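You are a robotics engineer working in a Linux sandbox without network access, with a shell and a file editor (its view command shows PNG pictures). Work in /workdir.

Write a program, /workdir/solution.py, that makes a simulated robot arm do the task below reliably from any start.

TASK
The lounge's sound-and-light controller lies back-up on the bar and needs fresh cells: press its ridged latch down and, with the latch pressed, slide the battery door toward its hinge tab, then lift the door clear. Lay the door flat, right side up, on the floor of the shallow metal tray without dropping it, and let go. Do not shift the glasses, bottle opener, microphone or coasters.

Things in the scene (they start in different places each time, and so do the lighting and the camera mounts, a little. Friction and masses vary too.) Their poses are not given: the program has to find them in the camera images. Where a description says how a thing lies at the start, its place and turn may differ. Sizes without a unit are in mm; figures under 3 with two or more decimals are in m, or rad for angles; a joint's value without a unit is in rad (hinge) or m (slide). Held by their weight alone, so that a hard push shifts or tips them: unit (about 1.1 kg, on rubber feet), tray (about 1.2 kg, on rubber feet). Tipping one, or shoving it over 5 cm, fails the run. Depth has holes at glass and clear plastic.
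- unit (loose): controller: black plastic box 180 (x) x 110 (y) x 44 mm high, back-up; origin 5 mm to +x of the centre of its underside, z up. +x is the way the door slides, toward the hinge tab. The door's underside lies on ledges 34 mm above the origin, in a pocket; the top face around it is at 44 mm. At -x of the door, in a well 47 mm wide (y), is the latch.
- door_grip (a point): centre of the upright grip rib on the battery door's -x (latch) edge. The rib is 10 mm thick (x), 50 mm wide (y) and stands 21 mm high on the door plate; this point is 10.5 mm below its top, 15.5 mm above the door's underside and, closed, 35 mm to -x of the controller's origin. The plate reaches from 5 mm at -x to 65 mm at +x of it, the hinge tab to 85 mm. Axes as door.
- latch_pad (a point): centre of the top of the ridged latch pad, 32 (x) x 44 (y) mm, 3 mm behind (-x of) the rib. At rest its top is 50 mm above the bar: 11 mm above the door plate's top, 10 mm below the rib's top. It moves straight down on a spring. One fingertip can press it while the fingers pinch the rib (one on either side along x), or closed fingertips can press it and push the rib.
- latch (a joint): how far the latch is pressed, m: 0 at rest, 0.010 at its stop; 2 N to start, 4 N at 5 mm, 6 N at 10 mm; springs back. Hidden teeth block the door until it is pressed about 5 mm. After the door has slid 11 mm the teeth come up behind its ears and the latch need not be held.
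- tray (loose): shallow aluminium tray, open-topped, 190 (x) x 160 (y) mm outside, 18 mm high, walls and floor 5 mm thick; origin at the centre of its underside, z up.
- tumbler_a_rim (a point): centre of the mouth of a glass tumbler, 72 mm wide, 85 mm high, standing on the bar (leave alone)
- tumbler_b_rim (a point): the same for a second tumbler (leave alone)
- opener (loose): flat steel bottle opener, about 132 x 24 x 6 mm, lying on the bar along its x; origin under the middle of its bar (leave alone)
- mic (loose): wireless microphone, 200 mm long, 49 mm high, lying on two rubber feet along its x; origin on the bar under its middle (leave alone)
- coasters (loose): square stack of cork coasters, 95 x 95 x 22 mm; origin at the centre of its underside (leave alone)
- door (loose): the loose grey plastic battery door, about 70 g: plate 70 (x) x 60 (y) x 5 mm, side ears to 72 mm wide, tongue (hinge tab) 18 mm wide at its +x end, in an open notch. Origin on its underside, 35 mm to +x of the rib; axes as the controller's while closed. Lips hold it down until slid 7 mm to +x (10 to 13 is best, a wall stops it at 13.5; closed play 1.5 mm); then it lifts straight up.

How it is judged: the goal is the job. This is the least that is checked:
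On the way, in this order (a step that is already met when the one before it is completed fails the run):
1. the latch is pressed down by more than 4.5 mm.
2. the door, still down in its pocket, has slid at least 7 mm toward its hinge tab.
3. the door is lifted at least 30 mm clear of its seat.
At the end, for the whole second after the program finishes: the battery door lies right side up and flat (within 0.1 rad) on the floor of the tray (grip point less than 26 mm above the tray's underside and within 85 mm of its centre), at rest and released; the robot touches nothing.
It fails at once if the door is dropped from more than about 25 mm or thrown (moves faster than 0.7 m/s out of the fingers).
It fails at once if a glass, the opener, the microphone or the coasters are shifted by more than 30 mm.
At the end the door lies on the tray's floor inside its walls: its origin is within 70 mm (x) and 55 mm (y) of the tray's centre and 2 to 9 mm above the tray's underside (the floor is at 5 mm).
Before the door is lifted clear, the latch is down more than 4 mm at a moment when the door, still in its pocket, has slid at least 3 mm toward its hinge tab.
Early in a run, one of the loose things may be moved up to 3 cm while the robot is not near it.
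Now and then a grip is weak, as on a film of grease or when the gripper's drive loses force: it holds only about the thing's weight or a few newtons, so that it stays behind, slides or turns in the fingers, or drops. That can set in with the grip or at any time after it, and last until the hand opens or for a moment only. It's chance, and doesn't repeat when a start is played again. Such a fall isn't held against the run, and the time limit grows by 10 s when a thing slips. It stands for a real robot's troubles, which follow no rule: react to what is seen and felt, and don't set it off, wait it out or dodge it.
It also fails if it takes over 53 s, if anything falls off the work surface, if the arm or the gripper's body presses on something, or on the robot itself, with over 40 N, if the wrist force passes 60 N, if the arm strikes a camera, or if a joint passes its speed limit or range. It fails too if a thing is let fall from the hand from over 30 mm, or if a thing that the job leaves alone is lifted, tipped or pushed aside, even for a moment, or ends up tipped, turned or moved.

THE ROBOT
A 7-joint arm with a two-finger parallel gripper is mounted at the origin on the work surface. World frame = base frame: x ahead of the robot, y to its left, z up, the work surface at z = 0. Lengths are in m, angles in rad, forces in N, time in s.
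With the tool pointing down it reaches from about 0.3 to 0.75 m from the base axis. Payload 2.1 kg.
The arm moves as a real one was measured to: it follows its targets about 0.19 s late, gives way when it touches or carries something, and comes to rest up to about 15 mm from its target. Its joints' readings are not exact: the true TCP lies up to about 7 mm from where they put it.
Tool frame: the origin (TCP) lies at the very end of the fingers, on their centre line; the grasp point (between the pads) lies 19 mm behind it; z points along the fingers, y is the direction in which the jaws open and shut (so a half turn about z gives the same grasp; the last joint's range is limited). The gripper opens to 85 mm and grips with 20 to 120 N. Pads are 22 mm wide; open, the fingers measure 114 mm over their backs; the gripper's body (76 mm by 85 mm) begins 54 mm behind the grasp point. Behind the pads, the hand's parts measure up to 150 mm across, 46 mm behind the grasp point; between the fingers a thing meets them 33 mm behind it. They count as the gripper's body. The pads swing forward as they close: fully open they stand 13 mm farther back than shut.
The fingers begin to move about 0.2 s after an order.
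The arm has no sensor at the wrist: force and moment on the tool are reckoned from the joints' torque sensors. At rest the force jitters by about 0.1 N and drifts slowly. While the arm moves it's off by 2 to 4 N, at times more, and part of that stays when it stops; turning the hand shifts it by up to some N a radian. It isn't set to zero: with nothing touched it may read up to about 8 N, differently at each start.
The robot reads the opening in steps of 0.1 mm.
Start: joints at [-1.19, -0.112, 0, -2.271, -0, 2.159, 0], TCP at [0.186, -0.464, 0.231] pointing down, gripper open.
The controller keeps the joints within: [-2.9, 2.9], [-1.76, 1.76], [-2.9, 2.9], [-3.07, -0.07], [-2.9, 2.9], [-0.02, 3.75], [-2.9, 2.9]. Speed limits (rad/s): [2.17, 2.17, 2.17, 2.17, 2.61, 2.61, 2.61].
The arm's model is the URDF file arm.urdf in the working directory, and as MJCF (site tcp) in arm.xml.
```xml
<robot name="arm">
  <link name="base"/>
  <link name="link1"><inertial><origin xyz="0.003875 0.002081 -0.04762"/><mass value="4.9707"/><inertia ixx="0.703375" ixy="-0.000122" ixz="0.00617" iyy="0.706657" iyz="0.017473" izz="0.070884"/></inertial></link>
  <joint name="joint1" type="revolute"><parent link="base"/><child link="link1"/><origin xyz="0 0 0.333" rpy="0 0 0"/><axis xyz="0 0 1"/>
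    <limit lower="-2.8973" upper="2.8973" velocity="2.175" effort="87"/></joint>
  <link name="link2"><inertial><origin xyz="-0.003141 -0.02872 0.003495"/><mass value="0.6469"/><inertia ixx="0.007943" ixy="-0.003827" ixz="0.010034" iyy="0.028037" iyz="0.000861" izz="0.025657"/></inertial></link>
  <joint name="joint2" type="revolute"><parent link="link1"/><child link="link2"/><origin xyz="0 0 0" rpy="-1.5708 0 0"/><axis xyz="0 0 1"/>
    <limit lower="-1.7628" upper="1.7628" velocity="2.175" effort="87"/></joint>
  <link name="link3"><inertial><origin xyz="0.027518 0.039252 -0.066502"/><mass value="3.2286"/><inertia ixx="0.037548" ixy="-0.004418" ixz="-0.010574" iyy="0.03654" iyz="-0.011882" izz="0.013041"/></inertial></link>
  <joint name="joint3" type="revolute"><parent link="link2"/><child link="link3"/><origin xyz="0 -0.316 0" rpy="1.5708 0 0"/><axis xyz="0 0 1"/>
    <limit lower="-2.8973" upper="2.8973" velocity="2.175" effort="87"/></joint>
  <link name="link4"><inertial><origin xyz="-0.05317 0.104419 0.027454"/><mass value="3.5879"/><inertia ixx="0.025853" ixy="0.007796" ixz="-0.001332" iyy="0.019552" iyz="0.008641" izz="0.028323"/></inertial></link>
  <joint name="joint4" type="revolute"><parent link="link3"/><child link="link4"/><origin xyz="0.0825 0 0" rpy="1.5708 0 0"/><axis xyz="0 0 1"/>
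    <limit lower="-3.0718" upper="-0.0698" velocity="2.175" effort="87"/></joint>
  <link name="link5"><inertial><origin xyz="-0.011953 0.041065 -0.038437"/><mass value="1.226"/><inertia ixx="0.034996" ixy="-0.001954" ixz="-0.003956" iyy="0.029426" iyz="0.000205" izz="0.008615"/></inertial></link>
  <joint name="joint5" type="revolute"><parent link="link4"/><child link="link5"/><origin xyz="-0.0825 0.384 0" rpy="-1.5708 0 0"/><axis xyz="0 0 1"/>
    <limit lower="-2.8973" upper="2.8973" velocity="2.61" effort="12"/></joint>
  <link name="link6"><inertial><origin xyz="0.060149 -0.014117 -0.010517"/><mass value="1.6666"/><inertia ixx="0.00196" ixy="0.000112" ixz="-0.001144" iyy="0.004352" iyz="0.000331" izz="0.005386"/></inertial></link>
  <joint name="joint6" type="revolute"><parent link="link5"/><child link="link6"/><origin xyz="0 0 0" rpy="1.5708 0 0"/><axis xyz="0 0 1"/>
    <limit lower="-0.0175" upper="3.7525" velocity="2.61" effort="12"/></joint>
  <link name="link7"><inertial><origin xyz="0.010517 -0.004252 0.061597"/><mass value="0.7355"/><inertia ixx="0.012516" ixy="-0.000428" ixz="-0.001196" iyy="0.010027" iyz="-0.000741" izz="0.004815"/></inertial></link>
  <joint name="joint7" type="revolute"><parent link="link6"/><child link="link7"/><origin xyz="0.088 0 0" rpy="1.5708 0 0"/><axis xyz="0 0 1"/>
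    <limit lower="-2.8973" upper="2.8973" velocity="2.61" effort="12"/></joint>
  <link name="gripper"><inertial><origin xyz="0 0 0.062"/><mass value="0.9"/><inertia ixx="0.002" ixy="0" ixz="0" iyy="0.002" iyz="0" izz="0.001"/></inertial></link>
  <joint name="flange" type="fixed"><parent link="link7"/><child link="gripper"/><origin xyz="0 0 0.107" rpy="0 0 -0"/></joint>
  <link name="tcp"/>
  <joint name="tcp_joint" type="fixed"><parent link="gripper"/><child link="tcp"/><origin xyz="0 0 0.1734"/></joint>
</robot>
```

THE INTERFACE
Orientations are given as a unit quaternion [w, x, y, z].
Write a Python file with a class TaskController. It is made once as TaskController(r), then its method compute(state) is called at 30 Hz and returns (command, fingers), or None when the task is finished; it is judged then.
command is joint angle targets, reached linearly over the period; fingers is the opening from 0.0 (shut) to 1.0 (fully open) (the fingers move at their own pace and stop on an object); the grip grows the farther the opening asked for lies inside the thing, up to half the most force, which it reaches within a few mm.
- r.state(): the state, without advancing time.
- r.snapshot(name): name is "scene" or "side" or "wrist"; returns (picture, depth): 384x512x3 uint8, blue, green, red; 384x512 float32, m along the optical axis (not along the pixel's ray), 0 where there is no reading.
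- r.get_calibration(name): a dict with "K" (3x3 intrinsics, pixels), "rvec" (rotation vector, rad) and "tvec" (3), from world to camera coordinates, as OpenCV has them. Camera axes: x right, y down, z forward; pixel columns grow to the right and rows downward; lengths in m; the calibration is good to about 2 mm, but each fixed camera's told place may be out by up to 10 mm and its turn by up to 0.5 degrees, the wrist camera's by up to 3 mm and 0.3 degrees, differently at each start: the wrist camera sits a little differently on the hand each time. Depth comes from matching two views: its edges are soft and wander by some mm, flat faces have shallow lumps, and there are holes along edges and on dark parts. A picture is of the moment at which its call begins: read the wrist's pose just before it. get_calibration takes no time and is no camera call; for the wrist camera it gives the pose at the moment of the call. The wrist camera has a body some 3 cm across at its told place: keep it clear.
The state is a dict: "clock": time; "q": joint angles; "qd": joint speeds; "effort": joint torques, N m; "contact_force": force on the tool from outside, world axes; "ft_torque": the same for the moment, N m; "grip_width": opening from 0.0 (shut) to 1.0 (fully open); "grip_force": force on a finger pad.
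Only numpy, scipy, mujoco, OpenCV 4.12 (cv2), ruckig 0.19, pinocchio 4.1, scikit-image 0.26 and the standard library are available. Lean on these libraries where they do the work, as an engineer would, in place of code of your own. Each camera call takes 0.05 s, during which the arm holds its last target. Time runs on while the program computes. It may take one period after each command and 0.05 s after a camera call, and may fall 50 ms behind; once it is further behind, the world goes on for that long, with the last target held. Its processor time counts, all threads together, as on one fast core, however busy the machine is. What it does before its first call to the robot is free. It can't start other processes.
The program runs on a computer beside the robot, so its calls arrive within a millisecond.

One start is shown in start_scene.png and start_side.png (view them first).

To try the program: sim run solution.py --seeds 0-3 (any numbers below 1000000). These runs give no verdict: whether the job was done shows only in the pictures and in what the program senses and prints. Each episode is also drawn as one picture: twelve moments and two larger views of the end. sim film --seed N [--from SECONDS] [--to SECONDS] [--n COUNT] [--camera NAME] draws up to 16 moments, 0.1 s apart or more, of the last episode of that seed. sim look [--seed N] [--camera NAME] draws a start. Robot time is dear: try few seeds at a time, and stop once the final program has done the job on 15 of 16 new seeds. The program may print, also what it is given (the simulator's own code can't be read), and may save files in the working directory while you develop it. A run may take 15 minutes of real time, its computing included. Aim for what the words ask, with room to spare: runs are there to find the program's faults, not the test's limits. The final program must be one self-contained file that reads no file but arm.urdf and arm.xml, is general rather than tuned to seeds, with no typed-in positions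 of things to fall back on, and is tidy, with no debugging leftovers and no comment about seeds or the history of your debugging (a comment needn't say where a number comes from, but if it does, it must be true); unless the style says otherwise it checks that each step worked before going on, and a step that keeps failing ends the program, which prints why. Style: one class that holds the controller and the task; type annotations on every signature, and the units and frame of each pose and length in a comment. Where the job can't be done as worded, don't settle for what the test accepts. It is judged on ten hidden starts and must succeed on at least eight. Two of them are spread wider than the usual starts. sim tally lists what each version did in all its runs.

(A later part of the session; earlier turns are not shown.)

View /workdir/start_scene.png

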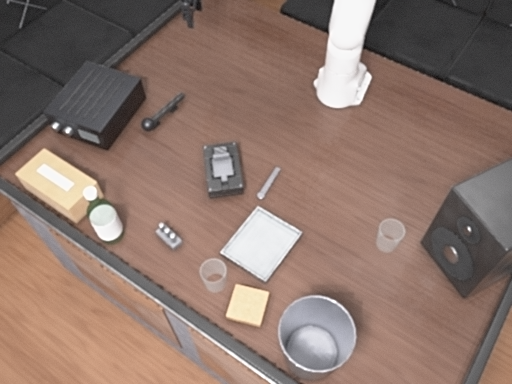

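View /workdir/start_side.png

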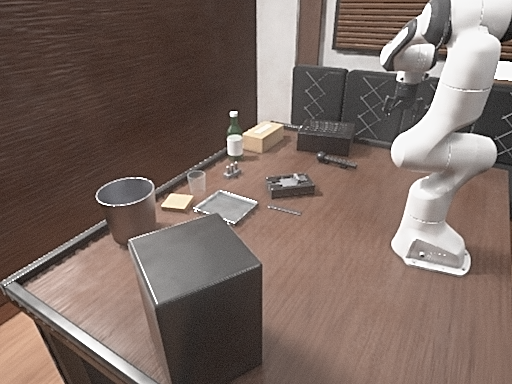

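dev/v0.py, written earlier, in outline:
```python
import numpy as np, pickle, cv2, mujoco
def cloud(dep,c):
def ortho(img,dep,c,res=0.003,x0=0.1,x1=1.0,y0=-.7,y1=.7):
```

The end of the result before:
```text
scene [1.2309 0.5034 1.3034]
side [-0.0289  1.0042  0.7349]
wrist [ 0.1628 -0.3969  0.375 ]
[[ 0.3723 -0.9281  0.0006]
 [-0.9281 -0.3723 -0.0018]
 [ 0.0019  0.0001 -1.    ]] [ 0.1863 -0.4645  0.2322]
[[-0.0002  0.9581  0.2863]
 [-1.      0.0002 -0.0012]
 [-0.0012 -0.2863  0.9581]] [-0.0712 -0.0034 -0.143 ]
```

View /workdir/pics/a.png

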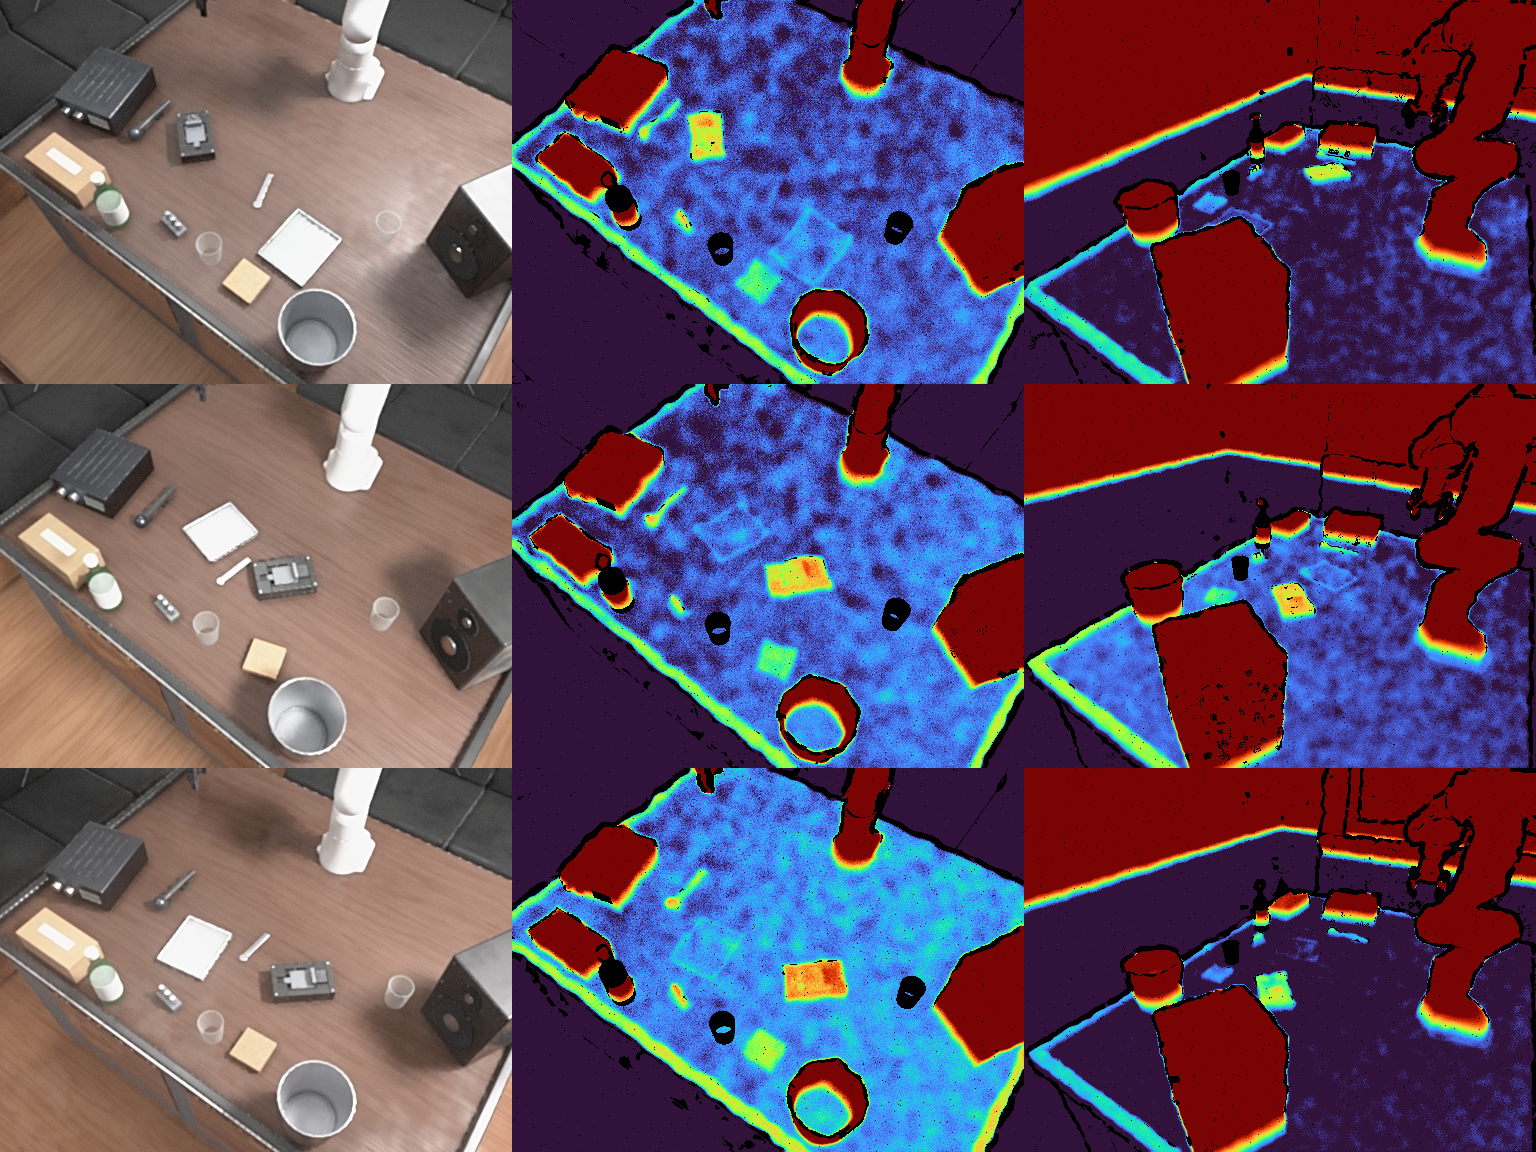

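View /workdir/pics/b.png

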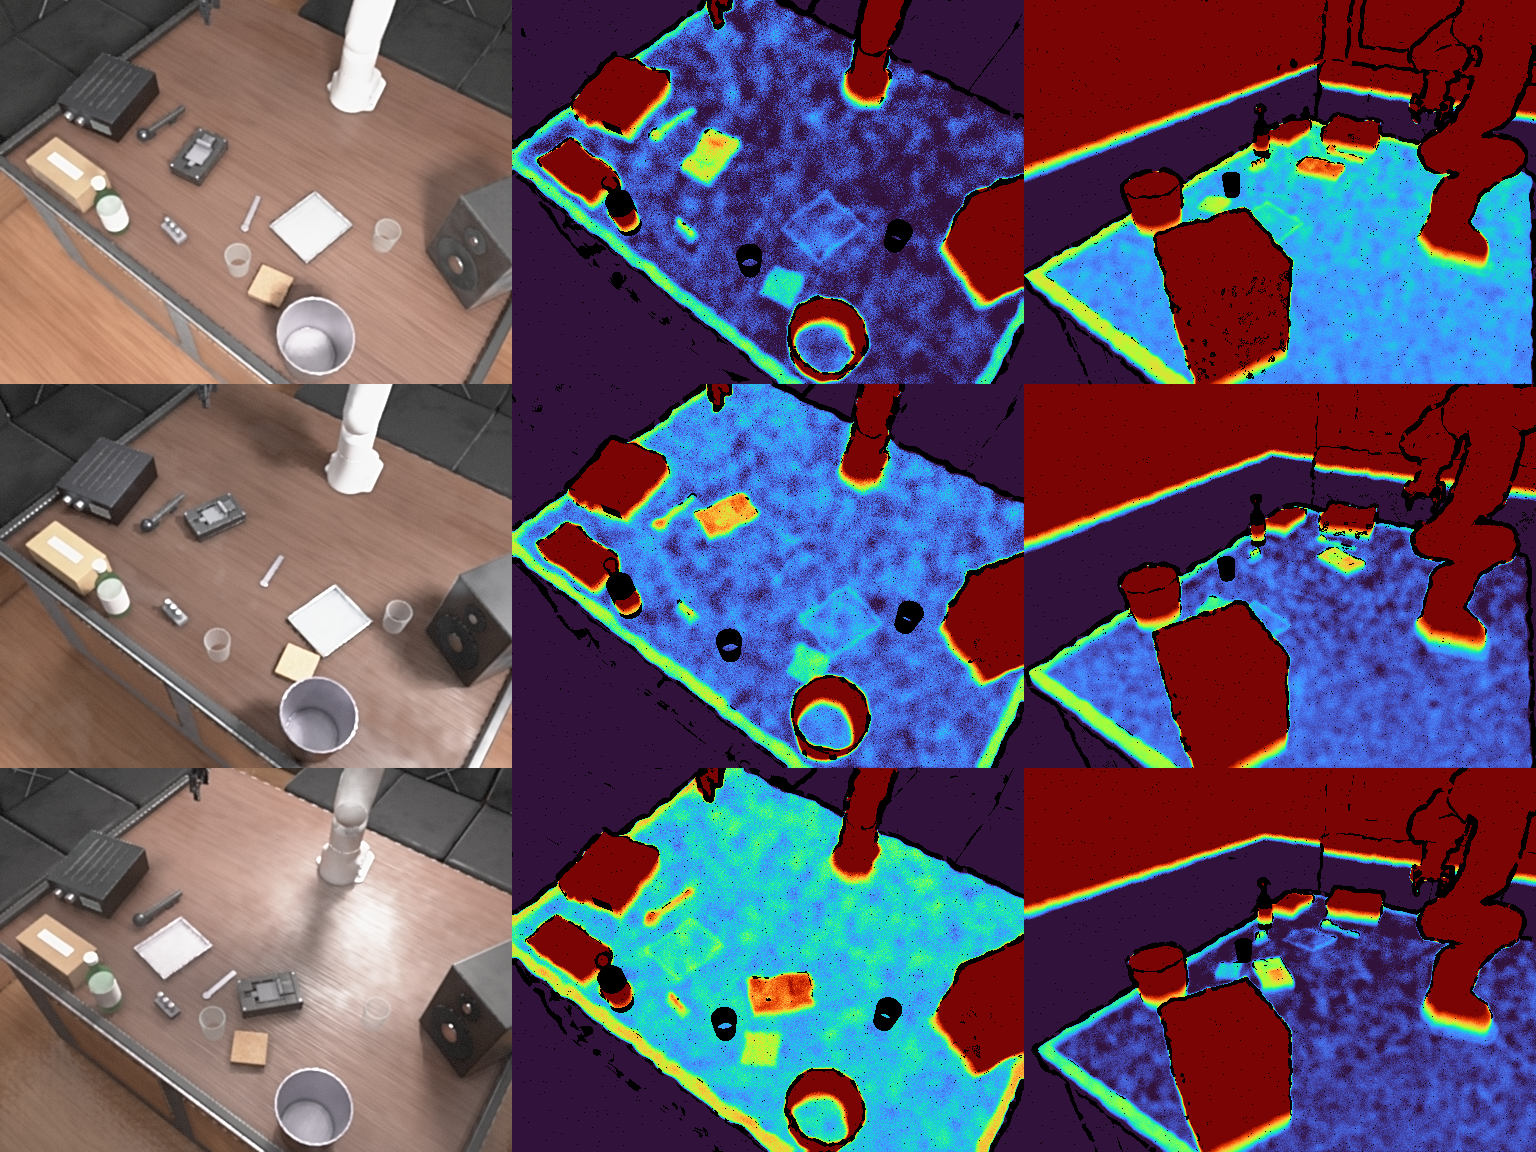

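```bash
cd /workdir; cat > dev/base.py <<'E'
import numpy as np, pickle, time, os, cv2, mujoco
from scipy.spatial.transform import Rotation as Rot
np.set_printoptions(precision=4,suppress=True,linewidth=200)
DT=1/30
def cloud(dep,c):
    K=c['K'];R=cv2.Rodrigues(np.array(c['rvec']))[0];t=np.array(c['tvec'])
    v,u=np.mgrid[:384,:512]
    P=np.stack([(u-K[0,2])/K[0,0]*dep,(v-K[1,2])/K[1,1]*dep,dep],-1)
    return (P-t)@R
def coarse(img,dep,c):
    P=cloud(dep,c); ok=dep>0
    m=ok&(P[...,0]>.15)&(P[...,0]<.8)&(abs(P[...,1])<.5)&(abs(P[...,2])<.04)
    Q=P[m][::5];A=np.c_[Q[:,:2],np.ones(len(Q))];w=np.ones(len(Q),bool)
    for i in range(4):
        k=np.linalg.lstsq(A[w],Q[w,2],rcond=None)[0];w=abs(A@k-Q[:,2])<.008
    P[...,2]-=P[...,0]*k[0]+P[...,1]*k[1]+k[2]
    res=.005;x0,y0=.15,-.6;n=(150,240)
    i=np.floor((P[...,0]-x0)/res+.5).astype(int);j=np.floor((P[...,1]-y0)/res+.5).astype(int)
    m=ok&(i>=0)&(i<n[0])&(j>=0)&(j<n[1]);idx=i[m]*n[1]+j[m]
    f=img.astype(float);grey=np.clip(1-(f[...,2]-f[...,0])/(f[...,2]+10)/.2,0,1)
    def acc(v): return cv2.GaussianBlur(np.bincount(idx,v,n[0]*n[1]).reshape(n).astype(np.float32),(0,0),.8)
    z=P[...,2][m];W=acc(np.ones(len(z)))+1e-2
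    U=acc(((z>.028)&(z<.075))*1.)/W; T=acc((abs(z-.008)<.018)*grey[m]*(f[m].mean(1)>90))/W
    out=[]
    for F,(a,b) in((U,(.09,.055)),(T,(.095,.08))):
        best=(-9,)
        g=np.arange(-32,33)*res;X,Y=np.meshgrid(g,g,indexing='ij')
        for th in np.arange(0,np.pi,np.pi/36):
            u=X*np.cos(th)+Y*np.sin(th);v=-X*np.sin(th)+Y*np.cos(th);d=np.maximum(abs(u)-a,abs(v)-b)
            ins=d<0;o=(d>0)&(d<.025);S=cv2.filter2D(F,-1,(ins/ins.sum()-o/o.sum()).astype(np.float32),borderType=cv2.BORDER_CONSTANT)
            ii,jj=np.unravel_index(S.argmax(),n)
            if S.max()>best[0]:best=(S.max(),x0+ii*res,y0+jj*res,th)
        out.append(list(best))
    s,x,y,th=out[0];u=(P[...,0]-x)*np.cos(th)+(P[...,1]-y)*np.sin(th);v=-(P[...,0]-x)*np.sin(th)+(P[...,1]-y)*np.cos(th)
    za=P[...,2][ok&(abs(v)<.025)&(abs(u+.04)<.025)].mean();zb=P[...,2][ok&(abs(v)<.025)&(abs(u-.04)<.025)].mean()
    if zb>za: out[0][3]-=np.pi
    return out,za-zb
class Base:
    def __init__(s,r):
        s.r=r;s.m=mujoco.MjModel.from_xml_path('arm.xml');s.d=mujoco.MjData(s.m);s.g=None;s.f=1.;s.log=[];s.shots={};s.bias=np.zeros(3);s.tag=''
    def fk(s,q):
        s.d.qpos[:]=q;mujoco.mj_kinematics(s.m,s.d);mujoco.mj_comPos(s.m,s.d);return s.d.site_xpos[0].copy(),s.d.site_xmat[0].reshape(3,3).copy()
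    def ik(s,p,yaw,q):
        c,n=np.cos(yaw),np.sin(yaw);Rd=np.array([[c,n,0],[n,-c,0],[0,0,-1]]);q=q.copy();J=np.zeros((6,7))
        for i in range(4):
            pp,R=s.fk(q);mujoco.mj_jacSite(s.m,s.d,J[:3],J[3:],0)
            e=np.r_[p-pp,Rot.from_matrix(Rd@R.T).as_rotvec()];a=[0,1,3,4,5,6]
            q[a]+=np.linalg.solve(J[:,a],e)
        return q
    def compute(s,st):
        s.st=st;s.p,s.R=s.fk(st['q'])
        if s.g is None:
            s.qc=st['q'].copy();s.qc[2]=0;s.pc=s.p.copy();s.yaw=np.arctan2(s.R[1,0],s.R[0,0]);s.g=s.task()
        try: next(s.g)
        except StopIteration:
            pickle.dump((s.log,s.shots),open(f'/workdir/data/{s.name}_{s.id}.pkl','wb'));return None
        s.qc=s.ik(s.pc+s.bias,s.yaw,s.qc)
        s.log.append(dict(st,p=s.p,R=s.R,pc=s.pc.copy(),bias=s.bias.copy(),qc=s.qc.copy(),tag=s.tag))
        return s.qc,s.f
    def move(s,p,yaw,T):
        p0,y0=s.pc.copy(),s.yaw;n=int(T/DT)
        for i in range(1,n+1):
            t=i/n;h=t**3*(10-15*t+6*t*t);s.pc=p0+(np.array(p)-p0)*h;s.yaw=y0+(yaw-y0)*h;yield
    def wait(s,T):
        for i in range(int(T/DT)):yield
    def shot(s,key,n='wrist'):
        st=s.r.state();c=s.r.get_calibration(n);s.shots[key]=(*s.r.snapshot(n),c,st);return s.shots[key]
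E
cat > dev/t0.py <<'E'
import sys;sys.path.insert(0,'dev')
from base import *
for k in range(6):
    d=pickle.load(open(f'data/p0_{k}.pkl','rb'));(i,de),c=d['scene'];t=time.time();o,z=coarse(i,de,c);print(np.array(o).ravel(),z,time.time()-t)
E
python dev/t0.py
cat > dev/p1.txt <<'E'
class TaskController(Base):
    name='p1'
    def task(s):
        i,d,c,_=s.shot('scene','scene');(U,T),_=coarse(i,d,c);s.id=f'{int(U[1]*1000)}_{int(U[2]*1000)}';print(s.id,U,T)
        yield
        u=np.array([U[1],U[2],0]);th=U[3];az=np.arctan2(u[1],u[0])
        yaw=az+(th+np.pi/2-az+np.pi/2)%np.pi-np.pi/2
        ex=np.array([np.cos(th),np.sin(th),0]);tx=np.array([np.cos(yaw),np.sin(yaw),0]);Z=np.array([0,0,1.])
        yield from s.move(u+Z*.17+tx*.0,yaw,2.5);yield from s.wait(.8);s.shot('hi');yield
        yield from s.move(u-ex*.03+Z*.11,yaw,1);yield from s.wait(.8);s.shot('mid');s.f=0.3;yield
        yield from s.wait(1.);s.shot('mid3');s.f=0;yield
        yield from s.move(u-ex*.03+Z*.085,yaw,1);yield from s.wait(.8);s.shot('lo');yield
        for dd in (ex*.012,-ex*.012,Z*.01,-Z*.01):
            s.tag='step';yield from s.move(s.pc+dd,yaw,.8);yield from s.wait(.6)
        s.tag=''
        yield from s.move(u-ex*.03+Z*.18,yaw,.8);s.f=1
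        yield from s.move([T[1],T[2],.2],yaw,1.6);yield from s.wait(.6);s.shot('tray');yield
E
cat dev/base.py dev/p1.txt > dev/probe1.py; sim run dev/probe1.py --seeds 0-2
```

```text
[ 0.8207  0.515  -0.28    0.7854  0.7797  0.63    0.22    0.    ] 0.009850188199600762 0.15009474754333496
[ 0.8169  0.485   0.1    -0.6981  0.7843  0.46   -0.175   2.8798] -0.013895534644757436 0.14488744735717773
[ 0.8236  0.51    0.17   -0.8727  0.7923  0.59   -0.175   0.    ] -0.010085896420273716 0.15084052085876465
[ 0.7981  0.54   -0.245   0.1745  0.844   0.525   0.185   2.9671] 0.013817936994142126 0.13823294639587402
[ 0.774   0.43   -0.275  -0.3491  0.8156  0.525   0.25    2.8798] -0.004471819897438639 0.13371896743774414
[ 0.8199  0.58    0.1    -0.7854  0.7583  0.61   -0.255   2.9671] -0.009135261994371133 0.13351011276245117
seed 0: ran (18.41 s, 0.11 s of it while the program computed)
  peaks (forces smoothed over 0.04 s; joint_speed as a share of its limit): {'wrist_N': 1.69, 'joint_speed': 0.64}
  printed:
    510_170 [np.float32(0.8236017), np.float64(0.51), np.float64(0.17000000000000004), np.float64(-0.8726646259971647)] [np.float32(0.7923171), np.float64(0.59), np.float64(-0.175), np.float64(0.0)]
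seed 1: ran (18.41 s, 0.11 s of it while the program computed)
  peaks (forces smoothed over 0.04 s; joint_speed as a share of its limit): {'wrist_N': 2.4, 'joint_speed': 0.52}
  printed:
    515_-279 [np.float32(0.82068485), np.float64(0.515), np.float64(-0.27999999999999997), np.float64(0.7853981633974483)] [np.float32(0.7797231), np.float64(0.63), np.float64(0.22000000000000008), np.float64(0.0)]
seed 2: ran (18.42 s, 0.12 s of it while the program computed)
  peaks (forces smoothed over 0.04 s; joint_speed as a share of its limit): {'wrist_N': 1.52, 'joint_speed': 0.57}
  printed:
    485_100 [np.float32(0.8169375), np.float64(0.485), np.float64(0.10000000000000009), np.float64(-0.6981317007977319)] [np.float32(0.7843252), np.float64(0.45999999999999996), np.float64(-0.175), np.float64(2.8797932657906435)]
seed 0 drawn, picture: /workdir/pics/film_9_0.png
seed 1 drawn, picture: /workdir/pics/film_9_1.png
seed 2 drawn, picture: /workdir/pics/film_9_2.png
3 run
```

```bash
cd /workdir; cat > dev/v1.py <<'E'
import sys;sys.path.insert(0,'dev')
from base import *
from v0 import hm
import glob
for n,f in enumerate(sorted(glob.glob('data/p1_*'))):
    log,sh=pickle.load(open(f,'rb'));a=[];b=[]
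    for k in ['hi','mid','lo','tray']:
        i,d,c,st=sh[k];Z=cloud(d,c)[...,2];Z[d==0]=-1;a.append(i);b.append(hm(Z))
    cv2.imwrite(f'pics/w{n}.png',np.vstack([np.hstack(a),np.hstack(b)]))
    print(f)
    for l in log[::9]: print(round(l['clock'],2),l['tag'],l['pc']*1000,(l['p']-l['pc'])*1000,l['contact_force'].round(1),round(l['grip_width'],3),(l['q']-l['qc']).round(4)) if n==0 else 0
E
python dev/v1.py; python -c "import matplotlib"
```

View /workdir/pics/w0.png

View /workdir/pics/w1.png

View /workdir/pics/film_9_1.png

```text
data/p1_485_100.pkl
0.0  [ 186.2953 -464.4985  232.1645] [0. 0. 0.] [-0.1  0.1 -2. ] 1.0 [-0.0006 -0.0014  0.0006 -0.002   0.      0.0025  0.    ]
0.47  [ 190.5724 -456.4155  231.2744] [-3.8664 -7.9149  0.8891] [-0.1  0.1 -1.8] 1.0 [-0.0147  0.0148  0.0016  0.0185  0.     -0.0019  0.0154]
0.78  [ 214.1498 -411.8583  226.3676] [-17.0387 -42.7806   3.3362] [ 0.1 -1.6 -1.7] 1.0 [-0.0763  0.0919  0.0061  0.1095  0.     -0.0219  0.0704]
1.07  [ 261.2395 -322.8673  216.5676] [-30.4568 -75.9779   5.7586] [-0.7 -2.  -0.4] 1.0 [-0.1667  0.1525  0.0117  0.172   0.     -0.0457  0.1054]
1.38  [ 324.4582 -203.3954  203.4109] [-37.4147 -93.7234   9.8006] [ 1.4 -0.7 -2.3] 1.0 [-0.2608  0.109   0.0213  0.1313  0.     -0.0536  0.0981]
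1.68  [390.1792 -79.1944 189.7335] [-40.1503 -89.9096  11.9971] [-1.   1.2 -2.2] 1.0 [-0.2706 -0.0368  0.0263  0.0066  0.     -0.0621  0.1005]
1.98  [443.8839  22.298  178.5568] [-42.1006 -67.6255  14.229 ] [-0.3  2.7 -2.7] 1.0 [-0.1841 -0.1536  0.0263 -0.1106  0.     -0.0369  0.122 ]
2.27  [475.5135  82.0722 171.9743] [-31.2688 -37.4578  12.5184] [-1.7  3.7 -1.9] 1.0 [-0.0947 -0.1308  0.0263 -0.1099  0.     -0.0129  0.0988]
2.58  [484.8201  99.6601 170.0374] [-13.2941  -8.9032   5.2801] [-1.4  3.5 -3.1] 1.0 [-0.0352 -0.0488  0.0234 -0.0415  0.     -0.0094  0.0448]
2.88  [485. 100. 170.] [-4.6415 -0.7152  1.6617] [-1.1  2.1 -1.8] 1.0 [-0.0181 -0.0123  0.019  -0.0084  0.     -0.0093  0.0164]
3.17  [485. 100. 170.] [-3.8869 -1.6222  1.8774] [-1.2  1.9 -2. ] 1.0 [-0.0181 -0.0115  0.0168 -0.007   0.     -0.0093  0.0115]
3.48  [485. 100. 170.] [-3.8859 -1.6192  1.882 ] [-1.1  1.8 -1.9] 1.0 [-0.0181 -0.0115  0.0168 -0.007   0.     -0.0093  0.0113]
3.83  [482.1993 102.3501 162.6879] [-1.1015 -3.9161  9.1758] [-1.1  1.8 -1.7] 1.0 [-0.0238 -0.0176  0.0168  0.0074  0.     -0.0299  0.0054]
4.12  [470.6705 112.0239 132.5884] [ 9.125 -9.11  29.819] [-0.6  1.3 -0.1] 1.0 [-0.0389 -0.0336  0.0168  0.052   0.     -0.0909 -0.0191]
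4.42  [462.4603 118.9131 111.1529] [ 5.9833 -6.1057 17.8156] [-0.1  2.8 -0.9] 1.0 [-0.0322 -0.0216  0.0168  0.0329  0.     -0.0628 -0.0282]
4.72  [462.0187 119.2836 110.    ] [-0.0851 -1.669   2.908 ] [-0.5  2.8 -0.7] 1.0 [-0.0203 -0.0004  0.0168  0.013   0.     -0.0269 -0.0181]
5.03  [462.0187 119.2836 110.    ] [ 0.323  -2.2211  2.9103] [-0.   2.7 -0.5] 1.0 [-0.0203 -0.0002  0.0154  0.013   0.     -0.0258 -0.0181]
5.33  [462.0187 119.2836 110.    ] [ 0.3314 -2.2358  2.9106] [-0.1  2.7 -0.4] 1.0 [-0.0203 -0.0002  0.0154  0.013   0.     -0.0258 -0.018 ]
5.67  [462.0187 119.2836 110.    ] [ 0.3505 -2.2307  2.9173] [-0.2  2.7 -0.4] 0.959 [-0.0203 -0.0002  0.0153  0.013   0.     -0.0257 -0.0181]
5.97  [462.0187 119.2836 110.    ] [ 0.3573 -2.2281  2.9198] [-0.2  2.7 -0.4] 0.454 [-0.0203 -0.0002  0.0154  0.013   0.     -0.0257 -0.0181]
6.28  [462.0187 119.2836 110.    ] [ 0.3582 -2.23    2.9191] [-0.1  2.8 -0.4] 0.3 [-0.0203 -0.0002  0.0154  0.013   0.     -0.0257 -0.018 ]
6.62  [462.0187 119.2836 109.786 ] [ 0.3577 -2.2289  3.1323] [-0.1  2.7 -0.3] 0.3 [-0.0203 -0.0007  0.0153  0.0131  0.     -0.0263 -0.0181]
6.92  [462.0187 119.2836 102.064 ] [ 0.6427 -2.1563 10.7845] [-0.1  2.8 -0.2] 0.003 [-0.0203 -0.0177  0.0153  0.0163  0.     -0.0452 -0.0181]
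7.22  [462.0187 119.2836  89.077 ] [ 0.5294 -2.1255 15.4218] [-2.   2.7 -0.4] 0.0 [-0.0203 -0.0313  0.0153  0.0135  0.     -0.0527 -0.0181]
7.53  [462.0187 119.2836  85.    ] [ 0.1061 -2.1258  6.6419] [-2.3  3.1 -1.5] 0.0 [-0.0203 -0.0116  0.0153  0.0107  0.     -0.0326 -0.018 ]
7.83  [462.0187 119.2836  85.    ] [ 0.0033 -2.122   3.7764] [-2.5  2.7 -1.9] 0.0 [-0.0203 -0.0045  0.0154  0.0107  0.     -0.0269 -0.0181]
8.12  [462.0187 119.2836  85.    ] [ 0.0362 -2.1175  3.7883] [-2.4  2.7 -1.8] 0.0 [-0.0203 -0.0045  0.0154  0.0107  0.     -0.0268 -0.0181]
8.47 step [462.0654 119.2444  85.    ] [-0.0118 -2.0742  3.7872] [-2.4  2.7 -1.9] 0.0 [-0.0201 -0.0046  0.0154  0.0106  0.     -0.0268 -0.0179]
8.78 step [465.9001 116.0267  85.    ] [-3.6948  0.8553  3.8106] [-2.3  2.6 -2.1] 0.0 [-0.0117 -0.0117  0.0147  0.0008  0.     -0.0237 -0.0095]
9.07 step [470.8849 111.844   85.    ] [-7.3882  2.0026  3.9466] [-2.1  2.9 -2.1] 0.0 [-0.0008 -0.0208  0.0081 -0.0121  0.     -0.0183  0.0014]
9.38 step [471.2112 111.5702  85.    ] [-5.4341  0.3893  4.0577] [-2.1  2.2 -2.2] 0.0 [-0.0007 -0.018   0.004  -0.0083  0.     -0.018   0.0021]
9.68 step [471.2112 111.5702  85.    ] [-5.1704  0.4077  3.7873] [-2.3  2.1 -2. ] 0.0 [-0.0008 -0.0166  0.0039 -0.0072  0.     -0.018   0.0021]
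9.97 step [470.6181 112.0679  85.    ] [-4.5668 -0.0919  3.7931] [-2.2  2.  -2.1] 0.0 [-0.0021 -0.0155  0.0039 -0.0056  0.     -0.0185  0.0008]
10.28 step [465.205 116.61   85.   ] [ 0.8416 -4.6334  3.7892] [-2.3  2.1 -2.2] 0.0 [-0.0139 -0.0055  0.0039  0.0085  0.     -0.0225 -0.011 ]
10.57 step [462.0249 119.2784  85.    ] [ 3.4667 -5.1791  3.7629] [-2.3  1.5 -2.4] 0.0 [-0.0163  0.0004  0.0039  0.0165  0.     -0.0248 -0.018 ]
10.88 step [462.0187 119.2836  85.    ] [ 2.2936 -3.1528  3.3227] [-1.8  1.5 -2.3] 0.0 [-0.0117  0.0004  0.0039  0.0153  0.     -0.0248 -0.0181]
11.18 step [462.0187 119.2836  85.    ] [ 2.281  -3.1556  3.3136] [-1.6  1.5 -2.2] 0.0 [-0.0117  0.0004  0.0039  0.0153  0.     -0.0248 -0.018 ]
11.47 step [462.0187 119.2836  87.0988] [ 2.2837 -3.1558  1.2186] [-1.7  1.4 -2.2] 0.0 [-0.0117  0.0053  0.0039  0.0147  0.     -0.0192 -0.0181]
11.78 step [462.0187 119.2836  93.4777] [ 2.2864 -3.1547 -5.1524] [-1.7  1.5 -2.2] 0.0 [-0.0117  0.0202  0.0039  0.0126  0.     -0.0023 -0.0181]
12.07 step [462.0187 119.2836  95.    ] [ 3.6168 -2.8262 -3.9752] [-1.1  1.2 -2.3] 0.0 [-0.0117  0.0181  0.0039  0.0121  0.      0.0018 -0.0181]
12.38 step [462.0187 119.2836  95.    ] [ 4.2674 -2.6681 -2.6451] [-1.2  1.6 -2.5] 0.0 [-0.0117  0.0153  0.0039  0.0121  0.      0.0018 -0.0181]
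12.68 step [462.0187 119.2836  94.9491] [ 4.268  -2.6679 -2.5921] [-1.2  1.5 -2.5] 0.0 [-0.0117  0.0152  0.0039  0.0121  0.      0.0017 -0.0181]
12.97 step [462.0187 119.2836  90.7776] [ 4.2683 -2.6694  1.578 ] [-1.4  1.5 -2.4] 0.0 [-0.0117  0.0055  0.0039  0.0136  0.     -0.0094 -0.0181]
13.28 step [462.0187 119.2836  85.3549] [ 3.5883 -2.8348  6.5259] [-1.3  1.7 -2.2] 0.0 [-0.0116 -0.0072  0.0039  0.0139  0.     -0.0238 -0.0181]
13.57 step [462.0187 119.2836  85.    ] [ 1.598  -3.3315  4.7777] [-1.8  1.4 -2.1] 0.0 [-0.0117 -0.0058  0.0039  0.0113  0.     -0.0248 -0.0181]
13.88 step [462.0187 119.2836  85.    ] [ 1.4544 -3.3675  4.4875] [-1.4  1.5 -2.2] 0.0 [-0.0117 -0.0052  0.0039  0.0113  0.     -0.0248 -0.0181]
14.18  [462.0187 119.2836  91.1294] [ 1.4539 -3.3692 -1.6422] [-1.4  1.5 -2.2] 0.0 [-0.0117  0.0092  0.0039  0.0094  0.     -0.0085 -0.0181]
14.47  [462.0187 119.2836 147.0712] [  3.9871  -2.7471 -50.6417] [-1.3  1.5 -4. ] 0.0 [-0.0117  0.1143  0.0039 -0.0195  0.      0.134  -0.0181]
14.78  [462.0187 119.2836 179.9355] [  8.4056  -1.7324 -25.4715] [-1.9  3.5 -2.1] 0.0 [-0.0117  0.0624  0.0039 -0.0044  0.      0.0721 -0.0181]
15.07  [461.947  108.8384 180.7099] [7.7773 8.4953 1.2208] [-2.2  3.1 -1.8] 0.042 [0.0096 0.0125 0.0039 0.0126 0.     0.0196 0.0032]
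15.38  [461.5308  48.1629 184.8335] [ 8.9976 54.557  -4.6463] [-1.4  4.8 -1.6] 0.564 [0.1074 0.0491 0.0037 0.0378 0.     0.0251 0.1142]
15.68  [460.8524 -50.7429 191.5553] [13.0599 75.1317 -8.4242] [-0.8  2.9 -2.3] 1.0 [ 0.1644  0.0388 -0.0035  0.0159  0.      0.0325  0.1726]
15.97  [ 460.2558 -137.7154  197.4661] [ 7.3821 56.6905 -7.4168] [-1.5  1.7 -1.3] 1.0 [ 0.1272 -0.0157 -0.0085 -0.0428  0.      0.0423  0.135 ]
16.27  [ 460.0103 -173.5028  199.8982] [-0.6236 18.6951  0.2869] [-0.8  0.4 -2.5] 1.0 [ 0.0438 -0.0363 -0.0085 -0.0464  0.      0.0339  0.0518]
16.57  [ 460. -175.  200.] [ 0.2534 -0.3375  0.8868] [-1.1  2.4 -2.3] 1.0 [ 0.0078 -0.0154 -0.0085 -0.0208  0.      0.028   0.0126]
16.88  [ 460. -175.  200.] [1.2512 0.7483 0.0524] [-1.4  2.1 -2.5] 1.0 [ 0.0078 -0.0115 -0.0056 -0.0184  0.      0.0278  0.0124]
data/p1_510_170.pkl
data/p1_515_-279.pkl
Traceback (most recent call last):
  File "<string>", line 1, in <module>
    import matplotlib
ModuleNotFoundError: No module named 'matplotlib'
```

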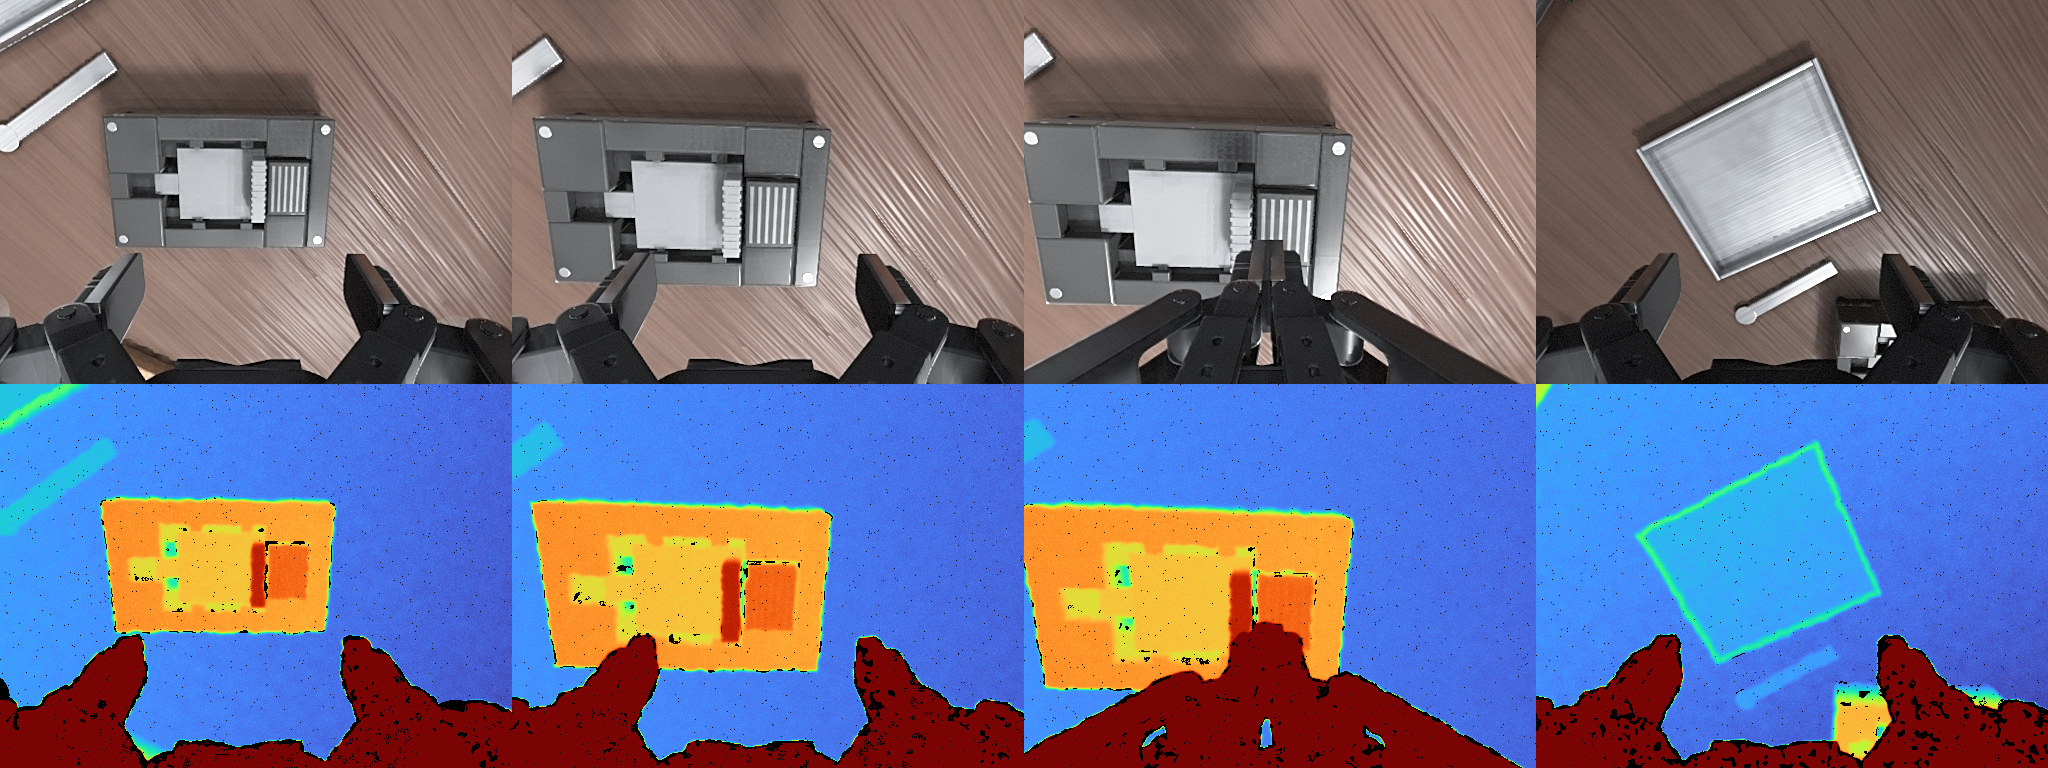

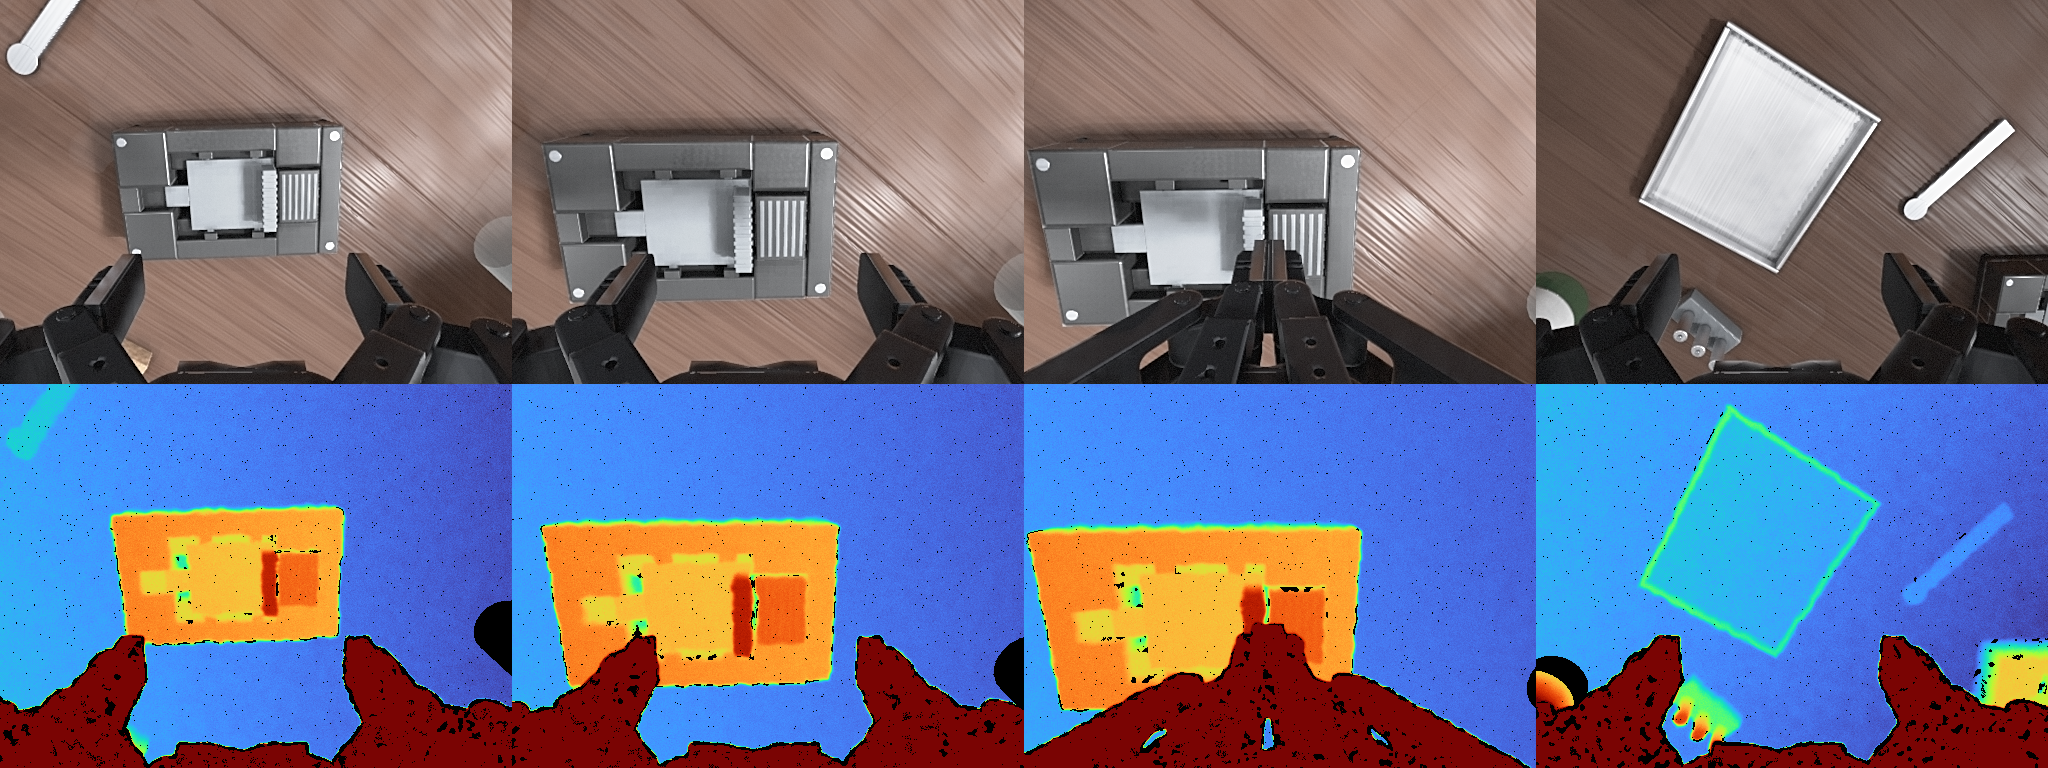

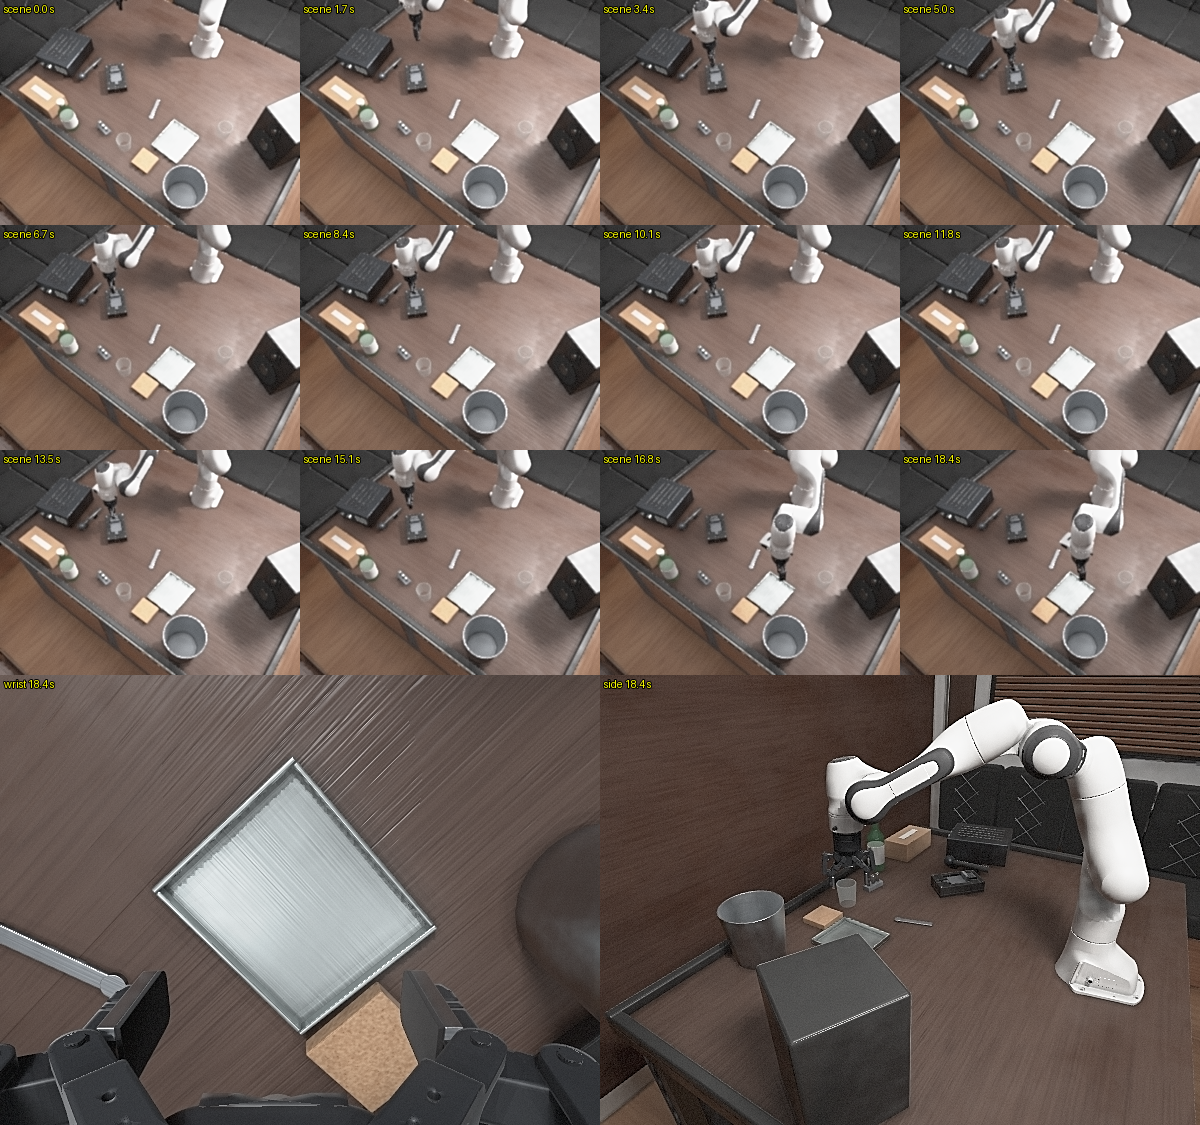

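```bash
cd /workdir; cat > dev/id.py <<'E'
import sys;sys.path.insert(0,'dev')
from base import *
import glob
m=mujoco.MjModel.from_xml_path('arm.xml');m.opt.gravity[:]=0;d=mujoco.MjData(m)
Kq=np.diag([40,30,50,25,35,25,10.]);Kqd=np.diag([4,6,5,5,3,2,1.]);Kx=np.diag([400,400,400,15,15,15.]);Kxd=np.diag([37,37,37,2,2,2.])
def jac(q):
    d.qpos[:]=q;mujoco.mj_forward(m,d);J=np.zeros((6,7));mujoco.mj_jac(m,d,J[:3],J[3:],d.xpos[-1],m.nbody-1);return J
from scipy.interpolate import CubicSpline
for f in sorted(glob.glob('data/p1_*')):
  log,sh=pickle.load(open(f,'rb'))
  t=np.array([l['clock'] for l in log]);q=np.array([l['q'] for l in log]);qd=np.array([l['qd'] for l in log]);qc=np.array([l['qc'] for l in log])
  from scipy.signal import savgol_filter
  qdd=np.gradient(savgol_filter(qd,5,2,axis=0),t,axis=0)
  for delay in (0.033,0.05,.067,.083,.1):
    A=[];b=[]
    for k in range(10,len(t)-3):
        if t[k+3]-t[k-6]>.31: continue
        e=np.array([np.interp(t[k]-delay,t,qc[:,j]) for j in range(7)])-q[k]
        d.qvel[:]=qd[k];J=jac(q[k]);M=np.zeros((7,7));mujoco.mj_fullM(m,M,d.qM) if hasattr(d,'qM') else mujoco.mj_fullM(m,d,M);tau=M@qdd[k]+d.qfrc_bias
        for j in range(7):
            if abs(qd[k,j])>.03:
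                s=np.zeros(7);s[j]=-np.sign(qd[k,j]);o=np.zeros(7);o[j]=1
                A.append(np.r_[(J[:3].T@J[:3]@e)[j],(J[3:].T@J[3:]@e)[j]*15,-(Kqd@qd[k])[j],-(J[:3].T@J[:3]@qd[k])[j],-(J[3:].T@J[3:]@qd[k])[j],s,o]);b.append(tau[j]-(Kq@e)[j])
    A=np.array(A);b=np.array(b);x=np.linalg.lstsq(A,b,rcond=None)[0];print(delay,np.std(A@x-b).round(3),x.round(2))
E
python dev/id.py
python - <<'E'
import pickle,cv2,numpy as np
log,sh=pickle.load(open('/workdir/data/p1_485_100.pkl','rb'))
cv2.imwrite('/workdir/pics/z.png',np.hstack([cv2.resize(sh[k][0][90:330,60:380],None,fx=3,fy=3,interpolation=cv2.INTER_CUBIC) for k in('mid3','lo')]))
E
```

View /workdir/pics/z.png

```text
Traceback (most recent call last):
  File "/workdir/dev/id.py", line 19, in <module>
    d.qvel[:]=qd[k];J=jac(q[k]);M=np.zeros((7,7));mujoco.mj_fullM(m,M,d.qM) if hasattr(d,'qM') else mujoco.mj_fullM(m,d,M);tau=M@qdd[k]+d.qfrc_bias
                                                  ~~~~~~~~~~~~~~~^^^^^^^^^^
TypeError: mj_fullM(): incompatible function arguments. The following argument types are supported:
    1. (m: mujoco._structs.MjModel, d: mujoco._structs.MjData, dst: typing.Annotated[numpy.typing.NDArray[numpy.float64], "[m, n]", "flags.writeable", "flags.c_contiguous"]) -> None

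Invoked with: <mujoco._structs.MjModel object at 0x7ff61369a3f0>, array([[0., 0., 0., 0., 0., 0., 0.],
       [0., 0., 0., 0., 0., 0., 0.],
       [0., 0., 0., 0., 0., 0., 0.],
       [0., 0., 0., 0., 0., 0., 0.],
       [0., 0., 0., 0., 0., 0., 0.],
       [0., 0., 0., 0., 0., 0., 0.],
       [0., 0., 0., 0., 0., 0., 0.]]), array([ 1.4269,  2.0025, -0.0243,  1.3592, -0.0217,  1.1958,  1.224 , -0.014 , -0.9094, -0.0117,  0.0778,  0.0246,  0.0063, -0.0146,  0.01  ,  0.0977, -0.0005,  0.1903,  0.0007, -0.1308,  0.0007,
        0.034 , -0.0005,  0.0023, -0.0001, -0.0097,  0.0011, -0.0098])
```

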